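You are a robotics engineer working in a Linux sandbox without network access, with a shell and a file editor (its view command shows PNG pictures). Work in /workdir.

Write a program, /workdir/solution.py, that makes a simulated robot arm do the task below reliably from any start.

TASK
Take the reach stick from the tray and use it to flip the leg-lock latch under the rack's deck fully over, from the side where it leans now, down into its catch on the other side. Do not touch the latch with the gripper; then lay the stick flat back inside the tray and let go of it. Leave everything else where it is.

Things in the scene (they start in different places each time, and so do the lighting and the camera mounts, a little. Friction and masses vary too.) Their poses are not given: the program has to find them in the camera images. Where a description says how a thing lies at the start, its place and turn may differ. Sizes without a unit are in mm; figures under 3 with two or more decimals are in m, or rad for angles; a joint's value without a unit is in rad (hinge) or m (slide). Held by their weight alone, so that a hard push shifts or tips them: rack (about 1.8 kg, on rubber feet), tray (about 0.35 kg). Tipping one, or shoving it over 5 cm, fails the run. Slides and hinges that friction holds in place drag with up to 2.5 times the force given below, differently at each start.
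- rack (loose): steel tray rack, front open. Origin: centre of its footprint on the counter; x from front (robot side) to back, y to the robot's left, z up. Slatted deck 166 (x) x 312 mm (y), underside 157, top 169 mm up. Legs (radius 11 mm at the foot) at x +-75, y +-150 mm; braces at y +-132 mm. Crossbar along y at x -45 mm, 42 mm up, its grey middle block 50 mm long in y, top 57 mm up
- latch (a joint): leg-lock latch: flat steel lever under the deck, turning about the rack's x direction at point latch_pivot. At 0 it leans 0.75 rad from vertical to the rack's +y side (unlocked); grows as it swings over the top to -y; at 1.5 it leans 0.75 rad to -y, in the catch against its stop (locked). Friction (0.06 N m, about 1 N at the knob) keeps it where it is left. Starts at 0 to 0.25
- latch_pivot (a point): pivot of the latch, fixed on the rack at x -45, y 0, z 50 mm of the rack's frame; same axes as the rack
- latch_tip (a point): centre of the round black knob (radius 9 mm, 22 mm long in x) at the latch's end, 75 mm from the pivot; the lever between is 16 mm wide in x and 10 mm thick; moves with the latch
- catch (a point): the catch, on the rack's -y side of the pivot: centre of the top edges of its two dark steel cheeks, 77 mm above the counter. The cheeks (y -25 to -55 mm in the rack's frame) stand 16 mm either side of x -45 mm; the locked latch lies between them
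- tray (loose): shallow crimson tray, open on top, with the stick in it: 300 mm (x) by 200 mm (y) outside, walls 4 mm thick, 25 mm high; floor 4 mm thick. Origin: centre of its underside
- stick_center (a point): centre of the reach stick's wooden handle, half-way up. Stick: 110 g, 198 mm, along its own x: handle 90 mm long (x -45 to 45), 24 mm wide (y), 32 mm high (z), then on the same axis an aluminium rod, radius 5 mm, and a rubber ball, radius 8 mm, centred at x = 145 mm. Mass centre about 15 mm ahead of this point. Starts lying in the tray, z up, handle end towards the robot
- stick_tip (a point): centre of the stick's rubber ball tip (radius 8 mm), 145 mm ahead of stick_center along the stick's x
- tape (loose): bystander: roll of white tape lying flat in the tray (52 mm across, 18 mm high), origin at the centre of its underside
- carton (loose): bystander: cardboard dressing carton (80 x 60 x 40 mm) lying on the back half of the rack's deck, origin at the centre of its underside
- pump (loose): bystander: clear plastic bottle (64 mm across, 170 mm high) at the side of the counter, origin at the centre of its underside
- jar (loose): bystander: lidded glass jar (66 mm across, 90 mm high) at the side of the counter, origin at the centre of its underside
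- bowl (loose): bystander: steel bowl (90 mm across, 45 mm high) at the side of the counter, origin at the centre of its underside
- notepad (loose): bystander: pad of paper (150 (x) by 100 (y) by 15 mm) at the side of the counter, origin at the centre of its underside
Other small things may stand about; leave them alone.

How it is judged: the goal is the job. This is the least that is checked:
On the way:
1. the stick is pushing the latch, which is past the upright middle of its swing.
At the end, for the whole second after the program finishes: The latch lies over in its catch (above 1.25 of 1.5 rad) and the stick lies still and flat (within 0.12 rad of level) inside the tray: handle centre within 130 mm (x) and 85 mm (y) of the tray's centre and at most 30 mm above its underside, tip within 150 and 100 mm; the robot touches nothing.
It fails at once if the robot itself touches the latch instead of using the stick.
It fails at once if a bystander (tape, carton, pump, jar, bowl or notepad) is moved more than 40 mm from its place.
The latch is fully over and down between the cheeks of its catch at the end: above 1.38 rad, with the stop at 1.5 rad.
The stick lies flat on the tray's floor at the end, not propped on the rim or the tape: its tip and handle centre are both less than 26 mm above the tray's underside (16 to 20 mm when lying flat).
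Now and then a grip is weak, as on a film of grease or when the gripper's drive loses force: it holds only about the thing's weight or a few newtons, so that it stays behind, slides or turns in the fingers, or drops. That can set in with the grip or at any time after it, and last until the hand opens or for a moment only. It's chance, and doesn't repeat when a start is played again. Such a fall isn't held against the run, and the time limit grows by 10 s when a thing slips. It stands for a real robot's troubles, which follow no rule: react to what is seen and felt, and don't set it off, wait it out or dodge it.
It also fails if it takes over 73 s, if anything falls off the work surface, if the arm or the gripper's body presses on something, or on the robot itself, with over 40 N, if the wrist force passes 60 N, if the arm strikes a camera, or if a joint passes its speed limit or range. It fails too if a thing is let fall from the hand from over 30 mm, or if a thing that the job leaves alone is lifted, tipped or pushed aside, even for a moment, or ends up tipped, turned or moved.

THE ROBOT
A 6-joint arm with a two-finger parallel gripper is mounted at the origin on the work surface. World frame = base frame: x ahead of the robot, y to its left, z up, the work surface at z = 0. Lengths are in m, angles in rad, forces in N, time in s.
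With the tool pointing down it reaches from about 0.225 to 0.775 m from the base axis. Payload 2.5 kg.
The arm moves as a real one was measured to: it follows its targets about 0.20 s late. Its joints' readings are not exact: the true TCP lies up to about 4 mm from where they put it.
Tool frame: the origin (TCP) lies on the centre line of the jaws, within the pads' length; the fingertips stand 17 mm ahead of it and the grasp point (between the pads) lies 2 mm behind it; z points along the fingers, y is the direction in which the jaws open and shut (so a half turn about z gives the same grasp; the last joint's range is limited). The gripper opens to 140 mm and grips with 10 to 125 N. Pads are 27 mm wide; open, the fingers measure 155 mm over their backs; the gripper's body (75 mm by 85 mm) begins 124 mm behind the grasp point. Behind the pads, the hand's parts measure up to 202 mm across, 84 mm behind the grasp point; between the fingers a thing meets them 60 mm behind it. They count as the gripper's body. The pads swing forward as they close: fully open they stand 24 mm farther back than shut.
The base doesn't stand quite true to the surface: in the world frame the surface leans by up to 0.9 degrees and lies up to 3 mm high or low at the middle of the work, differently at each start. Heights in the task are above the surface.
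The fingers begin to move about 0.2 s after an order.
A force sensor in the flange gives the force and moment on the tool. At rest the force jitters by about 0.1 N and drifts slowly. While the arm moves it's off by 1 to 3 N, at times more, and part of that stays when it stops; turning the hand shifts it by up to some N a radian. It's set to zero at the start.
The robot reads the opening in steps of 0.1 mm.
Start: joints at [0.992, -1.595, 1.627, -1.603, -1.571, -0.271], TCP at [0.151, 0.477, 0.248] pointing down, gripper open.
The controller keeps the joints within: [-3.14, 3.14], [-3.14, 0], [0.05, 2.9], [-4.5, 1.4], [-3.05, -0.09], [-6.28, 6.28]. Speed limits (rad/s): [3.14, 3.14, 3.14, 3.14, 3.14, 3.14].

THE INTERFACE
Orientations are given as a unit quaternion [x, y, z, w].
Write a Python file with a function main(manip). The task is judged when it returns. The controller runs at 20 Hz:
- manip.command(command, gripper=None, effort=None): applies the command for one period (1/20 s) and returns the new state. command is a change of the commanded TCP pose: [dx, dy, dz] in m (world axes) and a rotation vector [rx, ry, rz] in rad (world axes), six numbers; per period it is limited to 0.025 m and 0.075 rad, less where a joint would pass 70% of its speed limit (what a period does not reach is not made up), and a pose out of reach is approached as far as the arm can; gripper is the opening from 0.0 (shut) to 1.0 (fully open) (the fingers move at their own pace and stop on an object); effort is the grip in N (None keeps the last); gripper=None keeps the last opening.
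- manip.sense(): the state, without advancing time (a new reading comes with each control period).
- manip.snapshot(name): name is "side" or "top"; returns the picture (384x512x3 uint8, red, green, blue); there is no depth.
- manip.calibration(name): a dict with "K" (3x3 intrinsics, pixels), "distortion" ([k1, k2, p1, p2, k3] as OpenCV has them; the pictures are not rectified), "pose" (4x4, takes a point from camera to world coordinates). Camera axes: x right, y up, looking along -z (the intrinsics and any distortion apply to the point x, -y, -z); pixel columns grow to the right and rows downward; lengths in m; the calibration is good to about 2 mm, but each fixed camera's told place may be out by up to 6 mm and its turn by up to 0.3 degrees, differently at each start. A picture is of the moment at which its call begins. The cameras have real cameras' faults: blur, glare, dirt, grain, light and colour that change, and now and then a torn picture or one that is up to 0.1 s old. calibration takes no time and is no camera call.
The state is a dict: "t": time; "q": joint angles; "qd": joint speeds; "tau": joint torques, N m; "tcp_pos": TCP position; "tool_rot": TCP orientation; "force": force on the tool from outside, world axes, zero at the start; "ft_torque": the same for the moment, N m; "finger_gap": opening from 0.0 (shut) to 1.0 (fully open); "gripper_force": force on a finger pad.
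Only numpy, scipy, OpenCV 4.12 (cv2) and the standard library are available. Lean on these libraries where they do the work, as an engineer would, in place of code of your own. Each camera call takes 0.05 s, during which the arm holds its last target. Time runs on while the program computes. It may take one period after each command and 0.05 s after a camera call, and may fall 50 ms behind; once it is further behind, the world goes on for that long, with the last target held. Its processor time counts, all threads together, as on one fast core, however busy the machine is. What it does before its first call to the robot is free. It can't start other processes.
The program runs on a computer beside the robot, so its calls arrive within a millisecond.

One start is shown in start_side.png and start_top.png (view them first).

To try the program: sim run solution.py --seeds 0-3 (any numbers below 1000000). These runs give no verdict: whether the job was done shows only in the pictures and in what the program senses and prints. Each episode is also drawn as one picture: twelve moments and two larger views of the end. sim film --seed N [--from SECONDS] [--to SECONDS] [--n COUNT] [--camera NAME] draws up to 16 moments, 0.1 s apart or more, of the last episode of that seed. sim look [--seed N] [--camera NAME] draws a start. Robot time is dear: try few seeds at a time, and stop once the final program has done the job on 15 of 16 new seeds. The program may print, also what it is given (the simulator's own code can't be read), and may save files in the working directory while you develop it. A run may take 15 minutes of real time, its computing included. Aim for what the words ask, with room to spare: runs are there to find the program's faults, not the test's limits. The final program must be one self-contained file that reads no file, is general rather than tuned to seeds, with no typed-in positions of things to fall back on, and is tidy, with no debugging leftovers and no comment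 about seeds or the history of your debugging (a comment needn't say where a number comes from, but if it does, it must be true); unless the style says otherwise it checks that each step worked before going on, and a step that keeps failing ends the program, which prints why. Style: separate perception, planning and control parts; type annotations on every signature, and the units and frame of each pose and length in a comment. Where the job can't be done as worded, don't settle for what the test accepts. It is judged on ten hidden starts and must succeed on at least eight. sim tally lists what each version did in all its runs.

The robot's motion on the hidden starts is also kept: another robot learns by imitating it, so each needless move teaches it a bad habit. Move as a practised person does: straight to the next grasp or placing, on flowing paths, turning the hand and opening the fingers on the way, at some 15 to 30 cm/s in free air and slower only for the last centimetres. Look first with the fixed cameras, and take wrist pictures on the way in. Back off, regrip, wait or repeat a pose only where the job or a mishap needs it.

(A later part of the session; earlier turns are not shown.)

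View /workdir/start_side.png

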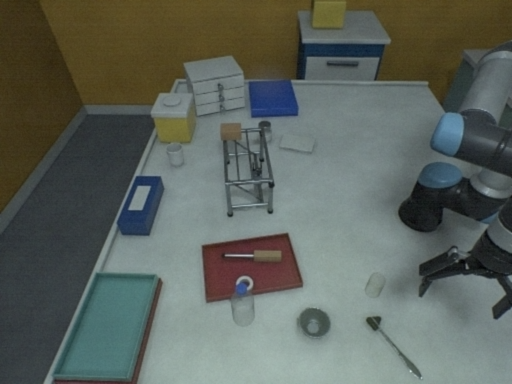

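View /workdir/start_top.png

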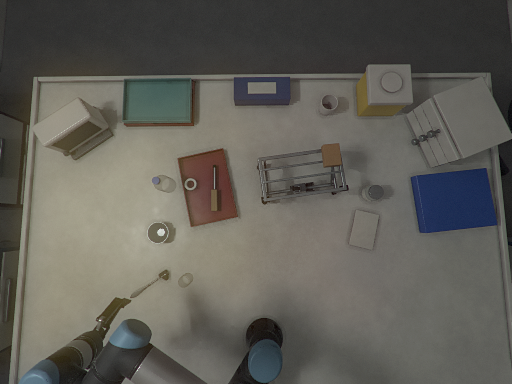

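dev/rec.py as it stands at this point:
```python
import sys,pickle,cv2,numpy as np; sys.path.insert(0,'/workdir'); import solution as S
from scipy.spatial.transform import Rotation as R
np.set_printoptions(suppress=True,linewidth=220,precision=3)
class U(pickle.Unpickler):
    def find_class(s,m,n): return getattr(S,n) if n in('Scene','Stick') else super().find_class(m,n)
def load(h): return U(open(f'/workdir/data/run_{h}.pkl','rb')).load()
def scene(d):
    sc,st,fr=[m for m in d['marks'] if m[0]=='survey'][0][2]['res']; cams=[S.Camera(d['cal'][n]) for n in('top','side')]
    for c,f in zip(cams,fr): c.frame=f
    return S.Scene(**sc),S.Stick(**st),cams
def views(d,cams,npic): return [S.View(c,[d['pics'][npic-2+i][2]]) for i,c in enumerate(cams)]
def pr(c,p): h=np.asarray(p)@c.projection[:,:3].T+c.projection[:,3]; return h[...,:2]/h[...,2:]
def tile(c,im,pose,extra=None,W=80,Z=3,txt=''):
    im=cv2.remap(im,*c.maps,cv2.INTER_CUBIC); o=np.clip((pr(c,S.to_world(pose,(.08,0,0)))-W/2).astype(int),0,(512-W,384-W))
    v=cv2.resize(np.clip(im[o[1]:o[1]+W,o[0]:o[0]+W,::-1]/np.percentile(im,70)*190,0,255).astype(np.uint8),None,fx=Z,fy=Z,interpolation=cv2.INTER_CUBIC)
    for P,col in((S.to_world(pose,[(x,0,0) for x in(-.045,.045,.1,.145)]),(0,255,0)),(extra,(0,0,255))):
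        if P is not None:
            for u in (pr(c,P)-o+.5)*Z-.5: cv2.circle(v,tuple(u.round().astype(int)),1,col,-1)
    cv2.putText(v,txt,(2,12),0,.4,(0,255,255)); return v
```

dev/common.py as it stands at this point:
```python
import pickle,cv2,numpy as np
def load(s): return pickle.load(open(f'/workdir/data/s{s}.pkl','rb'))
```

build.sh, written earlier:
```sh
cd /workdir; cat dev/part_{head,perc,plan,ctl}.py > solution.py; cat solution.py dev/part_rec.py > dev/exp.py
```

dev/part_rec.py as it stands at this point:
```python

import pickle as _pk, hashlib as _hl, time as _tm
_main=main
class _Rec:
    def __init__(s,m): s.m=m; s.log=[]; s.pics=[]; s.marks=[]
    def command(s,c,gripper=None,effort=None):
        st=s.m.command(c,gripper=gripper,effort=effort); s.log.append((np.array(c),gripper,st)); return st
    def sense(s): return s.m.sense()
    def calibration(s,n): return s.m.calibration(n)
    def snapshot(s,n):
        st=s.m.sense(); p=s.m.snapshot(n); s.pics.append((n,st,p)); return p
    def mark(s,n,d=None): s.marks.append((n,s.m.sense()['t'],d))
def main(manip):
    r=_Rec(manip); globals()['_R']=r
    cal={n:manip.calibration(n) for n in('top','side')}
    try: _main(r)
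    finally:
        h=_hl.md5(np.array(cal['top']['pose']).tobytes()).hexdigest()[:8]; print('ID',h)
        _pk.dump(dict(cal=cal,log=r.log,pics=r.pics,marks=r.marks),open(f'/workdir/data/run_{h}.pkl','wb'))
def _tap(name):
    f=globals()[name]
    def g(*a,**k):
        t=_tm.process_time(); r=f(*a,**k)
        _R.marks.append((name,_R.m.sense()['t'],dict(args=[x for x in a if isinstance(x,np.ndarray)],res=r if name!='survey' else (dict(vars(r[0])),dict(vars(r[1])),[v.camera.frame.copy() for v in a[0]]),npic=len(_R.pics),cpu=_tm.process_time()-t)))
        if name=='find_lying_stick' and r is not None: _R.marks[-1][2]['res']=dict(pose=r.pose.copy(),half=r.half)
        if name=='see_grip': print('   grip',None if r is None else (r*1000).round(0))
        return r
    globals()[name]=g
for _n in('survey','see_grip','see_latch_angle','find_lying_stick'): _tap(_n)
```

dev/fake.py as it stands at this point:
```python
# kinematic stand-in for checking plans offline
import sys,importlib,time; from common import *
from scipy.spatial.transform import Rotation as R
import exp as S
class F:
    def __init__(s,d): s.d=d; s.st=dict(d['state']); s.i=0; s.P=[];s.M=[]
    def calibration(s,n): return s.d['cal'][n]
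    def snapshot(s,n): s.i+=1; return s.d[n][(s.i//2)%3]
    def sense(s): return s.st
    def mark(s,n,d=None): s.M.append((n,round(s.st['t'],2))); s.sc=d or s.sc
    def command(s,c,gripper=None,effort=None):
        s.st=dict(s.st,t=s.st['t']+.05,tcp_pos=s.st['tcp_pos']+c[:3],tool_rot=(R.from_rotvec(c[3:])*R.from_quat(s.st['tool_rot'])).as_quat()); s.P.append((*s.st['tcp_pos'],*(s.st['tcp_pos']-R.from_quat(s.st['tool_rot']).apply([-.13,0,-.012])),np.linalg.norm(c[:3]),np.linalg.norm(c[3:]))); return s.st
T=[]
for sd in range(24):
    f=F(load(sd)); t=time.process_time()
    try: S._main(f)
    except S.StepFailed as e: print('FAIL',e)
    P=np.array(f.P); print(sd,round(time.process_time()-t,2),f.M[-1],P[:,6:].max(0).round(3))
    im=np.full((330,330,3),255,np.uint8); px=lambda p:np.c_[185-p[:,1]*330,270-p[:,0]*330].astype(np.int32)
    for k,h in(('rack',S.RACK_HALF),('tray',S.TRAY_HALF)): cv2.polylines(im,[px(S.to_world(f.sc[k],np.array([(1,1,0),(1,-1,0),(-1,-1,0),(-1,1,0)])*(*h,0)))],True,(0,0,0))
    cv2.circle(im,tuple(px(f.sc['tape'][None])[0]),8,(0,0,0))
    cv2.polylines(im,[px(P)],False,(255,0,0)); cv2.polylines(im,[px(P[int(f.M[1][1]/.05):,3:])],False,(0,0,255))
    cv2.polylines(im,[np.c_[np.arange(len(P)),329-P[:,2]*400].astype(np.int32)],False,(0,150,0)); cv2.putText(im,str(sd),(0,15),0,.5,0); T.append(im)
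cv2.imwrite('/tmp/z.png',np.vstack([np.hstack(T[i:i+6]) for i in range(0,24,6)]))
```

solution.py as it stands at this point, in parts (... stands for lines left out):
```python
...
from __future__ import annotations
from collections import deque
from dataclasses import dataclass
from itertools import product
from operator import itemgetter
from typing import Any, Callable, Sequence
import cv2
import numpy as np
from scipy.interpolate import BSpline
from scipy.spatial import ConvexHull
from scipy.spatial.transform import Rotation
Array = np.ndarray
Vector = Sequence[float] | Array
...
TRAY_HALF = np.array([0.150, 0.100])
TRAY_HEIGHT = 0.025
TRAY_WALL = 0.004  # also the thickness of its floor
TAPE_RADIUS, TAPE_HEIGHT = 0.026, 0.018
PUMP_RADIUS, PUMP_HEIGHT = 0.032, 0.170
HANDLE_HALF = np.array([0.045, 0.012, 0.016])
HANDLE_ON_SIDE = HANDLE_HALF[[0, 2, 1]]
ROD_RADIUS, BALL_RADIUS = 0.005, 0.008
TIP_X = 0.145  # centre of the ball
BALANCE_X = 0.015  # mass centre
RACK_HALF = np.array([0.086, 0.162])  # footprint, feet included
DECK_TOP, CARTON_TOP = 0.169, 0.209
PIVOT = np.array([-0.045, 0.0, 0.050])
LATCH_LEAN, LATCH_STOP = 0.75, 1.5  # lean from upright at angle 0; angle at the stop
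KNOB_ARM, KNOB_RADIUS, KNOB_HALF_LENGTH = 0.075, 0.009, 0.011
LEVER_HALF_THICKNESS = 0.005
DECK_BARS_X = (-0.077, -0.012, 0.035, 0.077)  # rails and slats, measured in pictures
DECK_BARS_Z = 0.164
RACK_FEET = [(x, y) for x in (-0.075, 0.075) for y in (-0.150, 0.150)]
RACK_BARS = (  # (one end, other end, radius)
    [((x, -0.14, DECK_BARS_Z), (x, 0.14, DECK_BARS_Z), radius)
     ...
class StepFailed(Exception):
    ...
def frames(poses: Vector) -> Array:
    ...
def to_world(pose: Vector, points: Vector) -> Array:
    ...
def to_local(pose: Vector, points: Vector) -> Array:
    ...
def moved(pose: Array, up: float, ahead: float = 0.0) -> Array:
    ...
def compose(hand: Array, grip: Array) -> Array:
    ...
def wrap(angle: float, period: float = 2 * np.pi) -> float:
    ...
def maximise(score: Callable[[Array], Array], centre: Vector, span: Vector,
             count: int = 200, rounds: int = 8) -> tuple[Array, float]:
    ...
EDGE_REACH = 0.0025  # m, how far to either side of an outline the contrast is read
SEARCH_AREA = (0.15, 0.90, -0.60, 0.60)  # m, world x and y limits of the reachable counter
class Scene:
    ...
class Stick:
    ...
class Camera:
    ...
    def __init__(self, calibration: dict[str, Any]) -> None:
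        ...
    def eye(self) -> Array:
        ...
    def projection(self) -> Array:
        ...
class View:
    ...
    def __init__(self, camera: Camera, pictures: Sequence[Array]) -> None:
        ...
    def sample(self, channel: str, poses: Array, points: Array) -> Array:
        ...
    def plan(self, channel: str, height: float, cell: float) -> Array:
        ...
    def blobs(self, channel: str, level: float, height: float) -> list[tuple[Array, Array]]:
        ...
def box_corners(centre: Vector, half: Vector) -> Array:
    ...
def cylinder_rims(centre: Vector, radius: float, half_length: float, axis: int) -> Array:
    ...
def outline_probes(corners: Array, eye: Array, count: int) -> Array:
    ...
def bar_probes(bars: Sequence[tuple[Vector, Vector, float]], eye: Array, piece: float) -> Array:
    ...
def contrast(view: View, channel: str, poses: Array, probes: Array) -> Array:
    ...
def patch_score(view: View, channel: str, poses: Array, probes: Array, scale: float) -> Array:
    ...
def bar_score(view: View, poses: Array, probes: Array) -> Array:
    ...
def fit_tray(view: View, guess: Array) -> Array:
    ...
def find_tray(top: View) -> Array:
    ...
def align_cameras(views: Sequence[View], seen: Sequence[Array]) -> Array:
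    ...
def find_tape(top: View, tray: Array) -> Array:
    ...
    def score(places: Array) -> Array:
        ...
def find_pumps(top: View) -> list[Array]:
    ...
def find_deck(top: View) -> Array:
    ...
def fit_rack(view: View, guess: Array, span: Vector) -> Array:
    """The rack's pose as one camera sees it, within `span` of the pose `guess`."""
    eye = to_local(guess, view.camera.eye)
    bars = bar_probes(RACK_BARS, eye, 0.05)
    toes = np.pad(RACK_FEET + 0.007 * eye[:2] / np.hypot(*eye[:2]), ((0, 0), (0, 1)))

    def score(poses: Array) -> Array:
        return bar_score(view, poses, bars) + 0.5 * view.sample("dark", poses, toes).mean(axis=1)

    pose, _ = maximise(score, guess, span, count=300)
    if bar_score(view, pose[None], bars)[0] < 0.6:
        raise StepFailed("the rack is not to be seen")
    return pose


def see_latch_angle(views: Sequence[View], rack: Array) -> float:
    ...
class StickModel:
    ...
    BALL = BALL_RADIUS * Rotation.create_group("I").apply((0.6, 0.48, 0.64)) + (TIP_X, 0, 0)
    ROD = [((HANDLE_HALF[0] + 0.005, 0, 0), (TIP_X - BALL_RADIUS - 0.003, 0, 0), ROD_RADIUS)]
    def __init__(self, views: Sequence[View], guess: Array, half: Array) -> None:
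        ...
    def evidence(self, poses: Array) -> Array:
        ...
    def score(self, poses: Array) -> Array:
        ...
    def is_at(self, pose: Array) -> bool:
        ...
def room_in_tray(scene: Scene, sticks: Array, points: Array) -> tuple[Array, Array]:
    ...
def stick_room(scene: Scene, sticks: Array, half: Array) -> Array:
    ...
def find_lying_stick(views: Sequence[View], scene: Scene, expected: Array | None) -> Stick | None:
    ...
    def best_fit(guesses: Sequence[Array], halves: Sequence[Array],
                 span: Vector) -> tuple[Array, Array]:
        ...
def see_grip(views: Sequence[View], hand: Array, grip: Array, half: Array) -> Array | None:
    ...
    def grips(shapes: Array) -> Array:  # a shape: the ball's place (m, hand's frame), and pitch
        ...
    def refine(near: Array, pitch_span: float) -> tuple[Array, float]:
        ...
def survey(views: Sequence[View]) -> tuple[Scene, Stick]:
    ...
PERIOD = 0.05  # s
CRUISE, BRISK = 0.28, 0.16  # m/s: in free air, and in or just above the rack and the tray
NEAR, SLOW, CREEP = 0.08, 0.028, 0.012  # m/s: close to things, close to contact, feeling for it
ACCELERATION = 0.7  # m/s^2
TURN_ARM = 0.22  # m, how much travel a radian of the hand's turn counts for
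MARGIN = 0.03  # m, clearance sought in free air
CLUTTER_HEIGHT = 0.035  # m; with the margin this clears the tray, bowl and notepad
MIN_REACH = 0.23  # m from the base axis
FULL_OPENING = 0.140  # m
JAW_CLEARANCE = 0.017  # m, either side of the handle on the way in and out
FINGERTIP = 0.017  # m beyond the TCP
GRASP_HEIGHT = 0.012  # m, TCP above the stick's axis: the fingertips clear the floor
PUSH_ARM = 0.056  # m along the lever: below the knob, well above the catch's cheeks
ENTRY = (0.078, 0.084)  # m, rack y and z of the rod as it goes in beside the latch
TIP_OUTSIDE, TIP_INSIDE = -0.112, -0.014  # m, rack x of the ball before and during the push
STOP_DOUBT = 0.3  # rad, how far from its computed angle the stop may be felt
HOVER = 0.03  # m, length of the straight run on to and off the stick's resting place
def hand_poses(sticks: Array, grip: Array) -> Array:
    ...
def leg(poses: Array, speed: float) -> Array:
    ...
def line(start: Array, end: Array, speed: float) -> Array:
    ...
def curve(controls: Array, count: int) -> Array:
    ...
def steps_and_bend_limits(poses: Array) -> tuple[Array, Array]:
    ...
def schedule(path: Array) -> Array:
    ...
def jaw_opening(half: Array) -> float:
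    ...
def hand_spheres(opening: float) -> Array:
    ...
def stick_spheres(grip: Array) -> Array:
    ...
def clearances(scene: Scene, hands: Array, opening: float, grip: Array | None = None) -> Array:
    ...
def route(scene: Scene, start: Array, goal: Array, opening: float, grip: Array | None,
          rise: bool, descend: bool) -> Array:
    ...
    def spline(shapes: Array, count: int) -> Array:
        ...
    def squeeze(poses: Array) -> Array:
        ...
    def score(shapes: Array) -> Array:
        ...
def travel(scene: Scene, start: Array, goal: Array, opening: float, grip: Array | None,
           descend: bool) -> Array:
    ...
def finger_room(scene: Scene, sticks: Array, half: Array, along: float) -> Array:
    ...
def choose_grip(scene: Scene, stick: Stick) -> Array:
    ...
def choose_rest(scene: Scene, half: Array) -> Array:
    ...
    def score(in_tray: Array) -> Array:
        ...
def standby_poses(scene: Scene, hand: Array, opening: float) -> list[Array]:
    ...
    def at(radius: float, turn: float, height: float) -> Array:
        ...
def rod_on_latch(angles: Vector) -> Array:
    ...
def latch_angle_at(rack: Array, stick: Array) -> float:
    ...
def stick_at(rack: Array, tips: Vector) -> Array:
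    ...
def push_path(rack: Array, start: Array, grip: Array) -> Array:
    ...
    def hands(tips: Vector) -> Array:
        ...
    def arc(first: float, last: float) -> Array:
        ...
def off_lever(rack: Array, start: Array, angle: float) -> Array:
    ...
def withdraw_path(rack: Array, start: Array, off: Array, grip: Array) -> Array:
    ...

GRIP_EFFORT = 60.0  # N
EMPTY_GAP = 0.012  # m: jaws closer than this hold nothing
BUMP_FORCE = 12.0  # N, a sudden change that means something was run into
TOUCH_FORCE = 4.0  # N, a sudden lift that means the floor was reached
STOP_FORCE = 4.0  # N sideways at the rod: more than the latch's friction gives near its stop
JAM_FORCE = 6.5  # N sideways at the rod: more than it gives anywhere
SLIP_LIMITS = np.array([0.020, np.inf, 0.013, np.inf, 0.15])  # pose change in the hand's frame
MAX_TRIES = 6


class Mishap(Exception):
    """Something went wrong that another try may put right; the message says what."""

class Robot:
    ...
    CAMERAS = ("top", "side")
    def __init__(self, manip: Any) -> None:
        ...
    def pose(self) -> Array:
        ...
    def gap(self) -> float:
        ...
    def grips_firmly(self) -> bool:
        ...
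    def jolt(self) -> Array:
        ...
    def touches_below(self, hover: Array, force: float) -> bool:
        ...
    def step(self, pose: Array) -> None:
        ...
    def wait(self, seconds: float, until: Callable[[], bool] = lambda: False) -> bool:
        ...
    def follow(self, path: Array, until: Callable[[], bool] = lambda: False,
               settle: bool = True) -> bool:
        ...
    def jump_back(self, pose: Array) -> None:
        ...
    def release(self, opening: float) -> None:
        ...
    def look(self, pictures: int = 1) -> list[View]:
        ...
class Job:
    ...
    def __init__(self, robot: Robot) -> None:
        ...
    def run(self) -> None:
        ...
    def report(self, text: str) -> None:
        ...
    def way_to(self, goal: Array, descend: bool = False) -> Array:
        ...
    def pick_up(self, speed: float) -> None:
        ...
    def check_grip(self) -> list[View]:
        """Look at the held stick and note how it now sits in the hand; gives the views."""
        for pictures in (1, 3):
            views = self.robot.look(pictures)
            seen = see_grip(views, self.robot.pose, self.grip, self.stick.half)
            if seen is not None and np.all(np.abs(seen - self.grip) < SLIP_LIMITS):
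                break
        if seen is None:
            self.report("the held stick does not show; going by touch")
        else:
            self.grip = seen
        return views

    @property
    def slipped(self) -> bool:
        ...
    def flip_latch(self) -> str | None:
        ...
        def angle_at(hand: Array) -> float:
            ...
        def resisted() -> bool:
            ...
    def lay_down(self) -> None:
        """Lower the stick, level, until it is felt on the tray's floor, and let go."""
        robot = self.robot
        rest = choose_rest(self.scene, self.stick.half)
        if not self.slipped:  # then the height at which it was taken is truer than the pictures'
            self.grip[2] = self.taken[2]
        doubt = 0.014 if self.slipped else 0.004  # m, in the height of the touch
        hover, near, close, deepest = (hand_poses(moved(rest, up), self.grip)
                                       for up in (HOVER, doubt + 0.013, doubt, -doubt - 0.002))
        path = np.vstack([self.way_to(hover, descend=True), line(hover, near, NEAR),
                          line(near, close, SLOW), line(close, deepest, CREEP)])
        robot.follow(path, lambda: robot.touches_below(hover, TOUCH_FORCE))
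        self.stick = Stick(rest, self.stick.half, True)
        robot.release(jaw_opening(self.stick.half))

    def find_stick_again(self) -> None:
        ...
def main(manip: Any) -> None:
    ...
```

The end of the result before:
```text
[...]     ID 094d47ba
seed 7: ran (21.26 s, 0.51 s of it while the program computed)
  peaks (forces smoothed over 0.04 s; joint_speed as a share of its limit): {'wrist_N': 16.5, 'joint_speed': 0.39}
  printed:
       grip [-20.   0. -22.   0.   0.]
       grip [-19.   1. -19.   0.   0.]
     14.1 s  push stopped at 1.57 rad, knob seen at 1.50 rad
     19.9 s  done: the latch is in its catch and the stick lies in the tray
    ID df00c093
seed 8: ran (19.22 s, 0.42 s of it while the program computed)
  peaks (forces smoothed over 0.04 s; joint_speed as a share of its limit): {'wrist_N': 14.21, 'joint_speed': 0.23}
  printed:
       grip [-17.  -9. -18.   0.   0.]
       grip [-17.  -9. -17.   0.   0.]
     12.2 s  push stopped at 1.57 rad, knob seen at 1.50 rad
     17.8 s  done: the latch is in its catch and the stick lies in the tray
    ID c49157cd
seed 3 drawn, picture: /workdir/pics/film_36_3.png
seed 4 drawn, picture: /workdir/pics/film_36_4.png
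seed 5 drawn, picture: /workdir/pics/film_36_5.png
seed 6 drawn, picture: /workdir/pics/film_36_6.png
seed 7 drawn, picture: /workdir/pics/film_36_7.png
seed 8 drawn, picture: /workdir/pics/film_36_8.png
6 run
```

```bash
cd /workdir/dev; cat > t5.py <<'E'
from rec import *
import common,glob
sh=[]
for sd in range(24):
    d=common.load(sd); cams=[S.Camera(d['cal'][n]) for n in('top','side')]; V=[S.View(c,d[n]) for c,n in zip(cams,('top','side'))]
    g=S.find_tray(V[0]); t=[S.fit_tray(v,g) for v in V]; r=S.fit_rack(V[0],S.find_deck(V[0]),(.012,.018,0,.06,0)); r2=S.fit_rack(V[1],r,(.02,.025,0,.03,0))
    sh.append(np.r_[(t[1]-t[0])[:2],(r2-r)[:2]]*1e3)
sh=np.array(sh); print('side-top tray xy, rack xy',sh.mean(0),sh.std(0),(sh[:,2:]-sh[:,:2]).std(0)); print((sh[:,2:]-sh[:,:2]).round().T)
acc=[[],[]];E=[]
for h in '613c0f48 697dd45a 566dabf8 094d47ba df00c093 c49157cd 8d68312b 1d4cca56 df72adfa a19c57d7'.split():
    d=load(h); sc,st,cams=scene(d); raw=[S.Camera(d['cal'][n]) for n in('top','side')]
    m=[m for n,t,m in d['marks'] if n=='see_grip'][0]; hand,g0=m['args'][:2]; row=[]
    for C in(raw,cams):
        V=views(d,C,m['npic']); p=S.compose(hand,g0); M=S.StickModel(V,p,S.HANDLE_HALF)
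        b=S.maximise(lambda P:M.evidence(P)[:,2].sum(0),p,(.015,.015,.02,0,0))[0]; row+=list((b-p)[:3]*1e3)
    E.append(row)
    xs,zs=np.meshgrid(np.arange(-.07,.17,.0004),np.arange(.04,-.04,-.0004)); c=cams[1]; e=S.to_local(b,c.eye)
    uv=pr(c,S.to_world(b,np.dstack([xs,0*xs,zs]))).astype(np.float32); im=cv2.remap(d['pics'][m['npic']-1][2],*c.maps,cv2.INTER_CUBIC)
    t=np.clip(cv2.remap(im,uv,None,cv2.INTER_CUBIC)[:,:,::-1]/np.percentile(im,70)*190,0,255).astype(np.uint8); t[100]=(0,255,0); acc[0].append(t)
E=np.array(E); print(E.round(1),E.mean(0),E.std(0))
cv2.imwrite('/tmp/z.png',np.hstack([np.vstack(acc[0][:5]),np.vstack(acc[0][5:])]))
E
OPENBLAS_NUM_THREADS=1 python3 t5.py
```

View /tmp/z.png

```text
side-top tray xy, rack xy [ 0.433 -4.458 -0.116 -3.185] [5.76  8.014 5.449 6.329] [2.577 5.476]
[[ 3.  3. -1. -0.  0. -4. -1. -6.  3.  1.  2. -2. -4. -3. -1. -4. -2.  2. -1.  4. -1. -1.  0. -3.]
 [ 8.  8.  3.  6. -4. -6. -6.  2. -1. -3.  4.  1. 14.  3. -2.  6.  2. -4. -2. -7. 10.  5. -5. -2.]]
[[ -5.4  -4.1  -5.8  -5.2  -4.6  -7.4]
 [ -0.5   6.4   3.    0.3   1.6  -5.6]
 [  3.4  -0.1 -10.6   3.2   0.   -8.7]
 [ -1.8   1.   -4.1  -1.4  -2.5 -10.1]
 [ -4.2   2.8  -6.6  -4.1   2.4  -8.5]
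 [ -2.8  -2.    3.7  -2.9  -9.   -6.7]
 [ -1.    8.2  -6.5  -1.    8.9  -2.1]
 [ -2.8   8.4  -0.2  -2.9   7.7  -5.1]
 [  4.9  -3.9  -1.1   5.9  -5.   -4. ]
 [ -0.3  10.5   3.1  -1.6   5.1  -6.1]] [-1.055  2.705 -2.515 -0.977  0.459 -6.436] [3.029 5.098 4.677 3.203 5.536 2.278]
```

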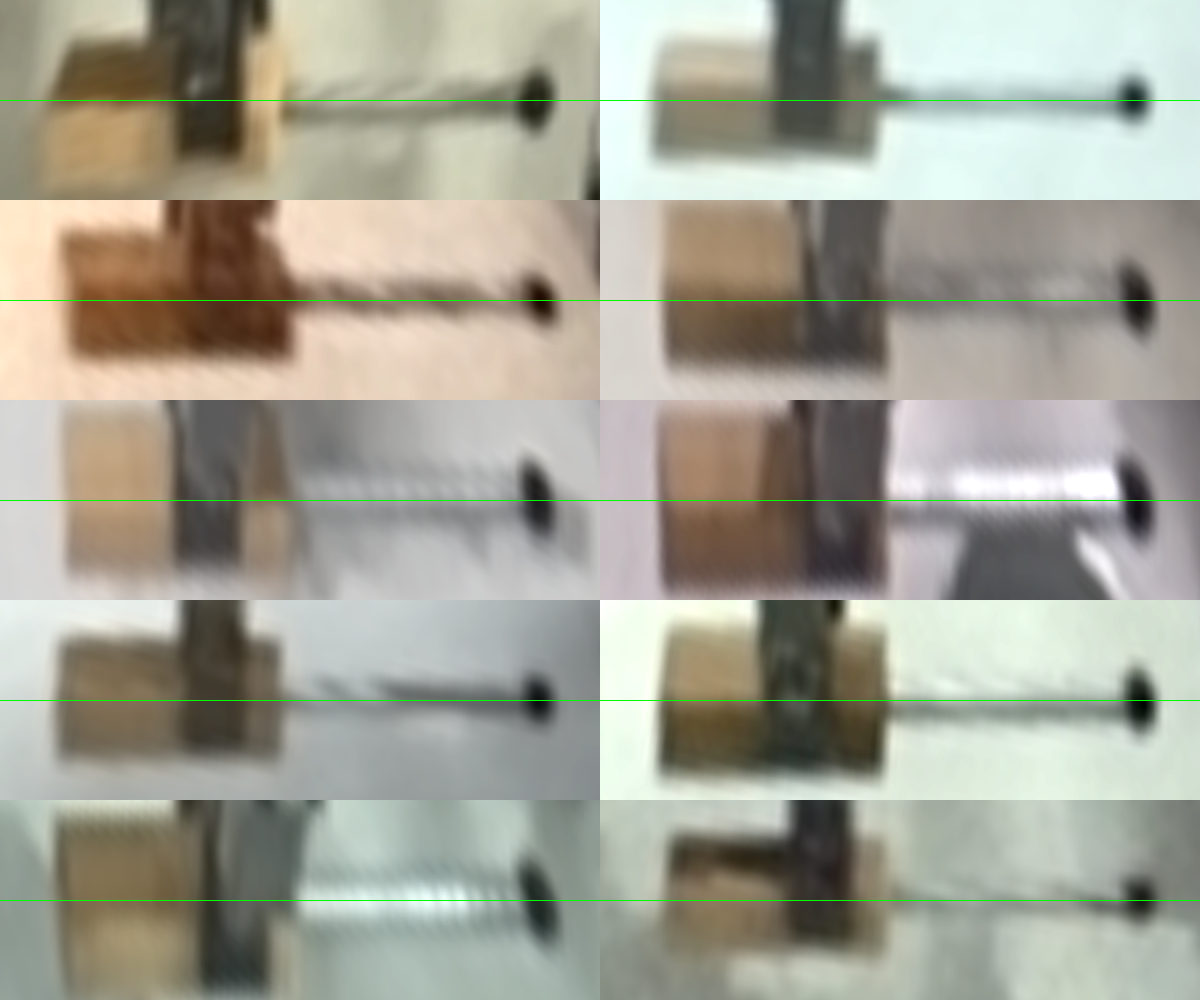

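```bash
cd /workdir/dev; cat > t6.py <<'E'
from rec import *
import common
D=[]
for sd in range(24):
    d=common.load(sd); cams=[S.Camera(d['cal'][n]) for n in('top','side')]; V=[S.View(c,d[n]) for c,n in zip(cams,('top','side'))]; D.append((V,S.find_deck(V[0])))
for w,off,z in((.5,.007,0),(0,0,0),(.5,.007,.004),(.5,.009,.005),(1,.009,.005),(.5,.011,.006)):
    def fit(view,guess,span):
        eye=S.to_local(guess,view.camera.eye); bars=S.bar_probes(S.RACK_BARS,eye,.05)
        toes=np.pad(S.RACK_FEET+off*eye[:2]/np.hypot(*eye[:2]),((0,0),(0,1)),constant_values=z)
        p=S.maximise(lambda P:S.bar_score(view,P,bars)+w*view.sample('dark',P,toes).mean(1),guess,span,count=300)[0]; return p,S.bar_score(view,p[None],bars)[0]
    R_=[];sc=[]
    for V,g in D:
        r,a=fit(V[0],g,(.012,.018,0,.06,0)); r2,b=fit(V[1],r,(.02,.025,0,.03,0)); R_.append((r2-r)[[0,1,3]]*1e3); sc.append((a,b))
    R_=np.array(R_); print(w,off,z,R_.mean(0),R_.std(0),np.min(sc,0),R_[:,1].round().astype(int))
print(R_[:,0].round())
E
OPENBLAS_NUM_THREADS=1 python3 t6.py
```

```text
0.5 0.007 0 [-0.116 -3.185  4.289] [5.449 6.329 8.489] [1.195 1.512] [  3  -8   7  -1  -9   1  -6  -1 -10   9   6  -4  -8 -13 -11   6  -3 -16   2  -4  -3  -6  -2  -4]
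0 0 0 [-0.399 -1.273  6.463] [ 5.765  6.531 11.397] [1.206 1.517] [  4  -9   9  -1  -7   1  -2  -1   2   7   8  -2  -8 -13  -7  10  -3 -14   4  -8   2   0  -1  -2]
0.5 0.007 0.004 [-0.125 -1.538  4.195] [5.507 6.065 9.062] [1.193 1.517] [  1  -8   9   0  -8   2  -1  -1  -9  11   7  -2  -4 -12  -7   6  -1 -14   4  -3  -2  -3  -1  -3]
0.5 0.009 0.005 [-0.272 -2.233  4.539] [5.537 6.095 7.428] [1.188 1.517] [  4  -9   9  -1  -7   2  -1  -1  -9   8   8  -2  -8 -13  -5   6  -2 -15   0  -5  -3  -4  -1  -4]
1 0.009 0.005 [-0.417 -2.19   3.999] [5.35  5.984 5.175] [1.143 1.512] [  4  -9   8  -1  -8   1   0  -1  -9   8   8  -2  -4 -13  -5   5  -2 -15   0  -5  -3  -4  -1  -5]
0.5 0.011 0.006 [-0.724 -2.8    3.586] [5.724 6.261 8.288] [1.19 1.51] [  3 -12   9  -2  -7   0   2  -2  -9   5   8  -2  -8 -13  -7   8  -4 -13  -1  -8  -4  -4  -3  -5]
[ -9.   7.   0.  -2.  -0.  -1.  -4.   1.  -2.  -6.  -1.  11.   1. -12.   7.  -7.   8.   8.  -3.  -1.   4. -11.  -2.  -2.]
```

```bash
cd /workdir; cat > dev/ed.py <<'E'
def rd(n): return open(f'/workdir/dev/part_{n}.py').read()
def wr(n,s): open(f'/workdir/dev/part_{n}.py','w').write(s)
def rep(t,a,b):
    assert a in t,a
    return t.replace(a,b)
def between(t,a,b,new):
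    i=t.index(a); j=t.index(b,i); return t[:i]+new+t[j:]
E
cd dev; python3 - <<'E'
from ed import *
s=rd('perc')
s=rep(s,"    toes = np.pad(RACK_FEET + 0.007 * eye[:2] / np.hypot(*eye[:2]), ((0, 0), (0, 1)))","    towards = 0.008 * eye[:2] / np.hypot(*eye[:2])\n    toes = np.insert(RACK_FEET + towards, 2, 0.005, axis=1)  # the black feet's near sides")
s=rep(s,'+ 0.5 * view.sample("dark", poses, toes)','+ view.sample("dark", poses, toes)')
wr('perc',s)
c=rd('ctl')
c=rep(c,'''        if not self.slipped:  # then the height at which it was taken is truer than the pictures'
            self.grip[2] = self.taken[2]
''','')
c=rep(c,'''            self.grip = seen
''','''            self.grip = seen
        if not self.slipped:  # then its height and pitch as taken are truer than the pictures'
            self.grip[2:] = self.taken[2:]
''')
c=rep(c,"np.inf, 0.013, np.inf, 0.15]","np.inf, 0.014, np.inf, 0.12]")
wr('ctl',c)
r=rd('rec')
r=rep(r,"        st=s.m.command(","""        inj=s.inj; t=s.m.sense()['t']
        if s.t0 is None and s.m.sense()['gripper_force']>5: s.t0=t
        if inj and inj[0]=='drop' and s.t0 is not None and inj[1]<=t-s.t0<inj[1]+.3: gripper=.3
        if inj and inj[0]=='soft' and not s.opened:
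            effort=10
            if s.t0 is not None and gripper>0: s.opened=True
        st=s.m.command(""")
r=rep(r,"s.log.append((np.array(c),gripper,st)); return st","s.log.append((np.array(c),gripper,st))\n        if inj and inj[0]=='soft' and not s.opened: st=dict(st,gripper_force=st['gripper_force']*6)\n        return st")
r=rep(r,"    def sense(s): return s.m.sense()","    def sense(s):\n        st=s.m.sense()\n        return dict(st,gripper_force=st['gripper_force']*6) if s.inj and s.inj[0]=='soft' and not s.opened else st")
r=rep(r,"s.marks=[]","s.marks=[]; s.t0=None; s.opened=False; s.inj=None")
r=rep(r,"    try: _main(r)","""    import json
    r.inj=json.load(open('/workdir/dev/inject.json')).get(_hl.md5(np.array(cal['top']['pose']).tobytes()).hexdigest()[:8]); print('inject',r.inj)
    if r.inj and r.inj[0]=='tilt':
        sv=globals()['survey']
        def sv2(v):
            a,b=sv(v); b.pose[4]=r.inj[1]; return a,b
        globals()['survey']=sv2
    try: _main(r)""")
wr('rec',r)
E
cat > inj.py <<'E'
import sys,json,re
m={0:'8191205f',1:'60f2faf5'}
for l in open('/workdir/data/ids.txt'):
    a=re.search(r'seed (\d+).*ID (\w+)',l)
    if a: m[int(a[1])]=a[2]
json.dump({m[int(a.split(':')[0])]:[a.split(':')[1],float(a.split(':')[2])] for a in sys.argv[1:]},open('/workdir/dev/inject.json','w'))
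E
bash build.sh; python3 inj.py 9:drop:0.0 10:drop:0.85 11:drop:4.2 12:soft:0 13:tilt:0.35 14:drop:8.2; cd ..; sim run dev/exp.py --seeds 9-14
```

```text
seed 9: ran (23.84 s, 0.39 s of it while the program computed)
  peaks (forces smoothed over 0.04 s; joint_speed as a share of its limit): {'wrist_N': 14.49, 'joint_speed': 0.28}
  printed:
    inject ['drop', 0.0]
      6.9 s  the stick slipped out of the fingers
       grip [-20.   7. -10.   0.   0.]
       grip [-20.   8. -12.   0.   0.]
     17.4 s  push stopped at 1.51 rad, knob seen at 1.50 rad
     22.5 s  done: the latch is in its catch and the stick lies in the tray
    ID d681d9c6
seed 10: ran (33.87 s, 0.78 s of it while the program computed)
  peaks (forces smoothed over 0.04 s; joint_speed as a share of its limit): {'wrist_N': 17.49, 'joint_speed': 0.25}
  printed:
    inject ['drop', 0.85]
      7.4 s  the stick slipped out of the fingers
       grip [  -8.    6.  -27.   -0. -156.]
       grip [  -7.    6.  -27.   -0. -168.]
     17.8 s  the grip gave way on the way to the latch
       grip [-16.   9. -13.   0.   0.]
       grip [-14.   8. -17.   0.   0.]
     27.4 s  push stopped at 1.56 rad, knob seen at 1.50 rad
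     32.5 s  done: the latch is in its catch and the stick lies in the tray
    ID bbb037ac
seed 11: ran (19.29 s, 0.39 s of it while the program computed)
  peaks (forces smoothed over 0.04 s; joint_speed as a share of its limit): {'wrist_N': 36.13, 'joint_speed': 0.33}
  printed:
    inject ['drop', 4.2]
       grip [-15.   1. -12.   0.   0.]
     10.6 s  the stick slipped out of the fingers
     14.1 s  the hand or the stick ran into something
     15.1 s  the hand or the stick ran into something
     16.0 s  the hand or the stick ran into something
     17.0 s  the hand or the stick ran into something
     18.0 s  the hand or the stick ran into something
    giving up: still not done after 6 tries
    ID 31ba8b72
seed 12: ran (19.52 s, 0.38 s of it while the program computed)
  peaks (forces smoothed over 0.04 s; joint_speed as a share of its limit): {'wrist_N': 19.36, 'joint_speed': 0.2}
  printed:
    inject ['soft', 0.0]
       grip [-22.   1.  -6.   0.   0.]
       grip [-20.   2.  -4.   0.   0.]
     13.1 s  push stopped at 1.60 rad, knob seen at 1.30 rad
     18.2 s  done: the latch is in its catch and the stick lies in the tray
    ID 6e7156c7
seed 13: ran (32.78 s, 0.63 s of it while the program computed)
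  peaks (forces smoothed over 0.04 s; joint_speed as a share of its limit): {'wrist_N': 16.37, 'joint_speed': 0.3}
  printed:
    inject ['tilt', 0.35]
       grip [ -19.    1.  -20.   -0. -345.]
       grip [ -19.    2.  -19.   -0. -339.]
     15.8 s  the grip gave way on the way to the latch
       grip [-20.   1. -19.   0.   0.]
       grip [-18.   1. -13.   0.   0.]
     26.5 s  push stopped at 1.54 rad, knob seen at 1.45 rad
     31.4 s  done: the latch is in its catch and the stick lies in the tray
    ID 8b6b529d
seed 14: ran (23.32 s, 0.42 s of it while the program computed)
  peaks (forces smoothed over 0.04 s; joint_speed as a share of its limit): {'wrist_N': 17.88, 'joint_speed': 0.21}
  printed:
    inject ['drop', 8.2]
       grip [-16.   5. -13.   0.   0.]
       grip [-14.   4. -14.   0.   0.]
     11.1 s  push stopped at 1.48 rad, knob seen at 1.45 rad
     14.7 s  the stick slipped out of the fingers
     21.9 s  done: the latch is in its catch and the stick lies in the tray
    ID 264c0f9d
seed 9 drawn, picture: /workdir/pics/film_42_9.png
seed 10 drawn, picture: /workdir/pics/film_42_10.png
seed 11 drawn, picture: /workdir/pics/film_42_11.png
seed 12 drawn, picture: /workdir/pics/film_42_12.png
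seed 13 drawn, picture: /workdir/pics/film_42_13.png
seed 14 drawn, picture: /workdir/pics/film_42_14.png
6 run
```

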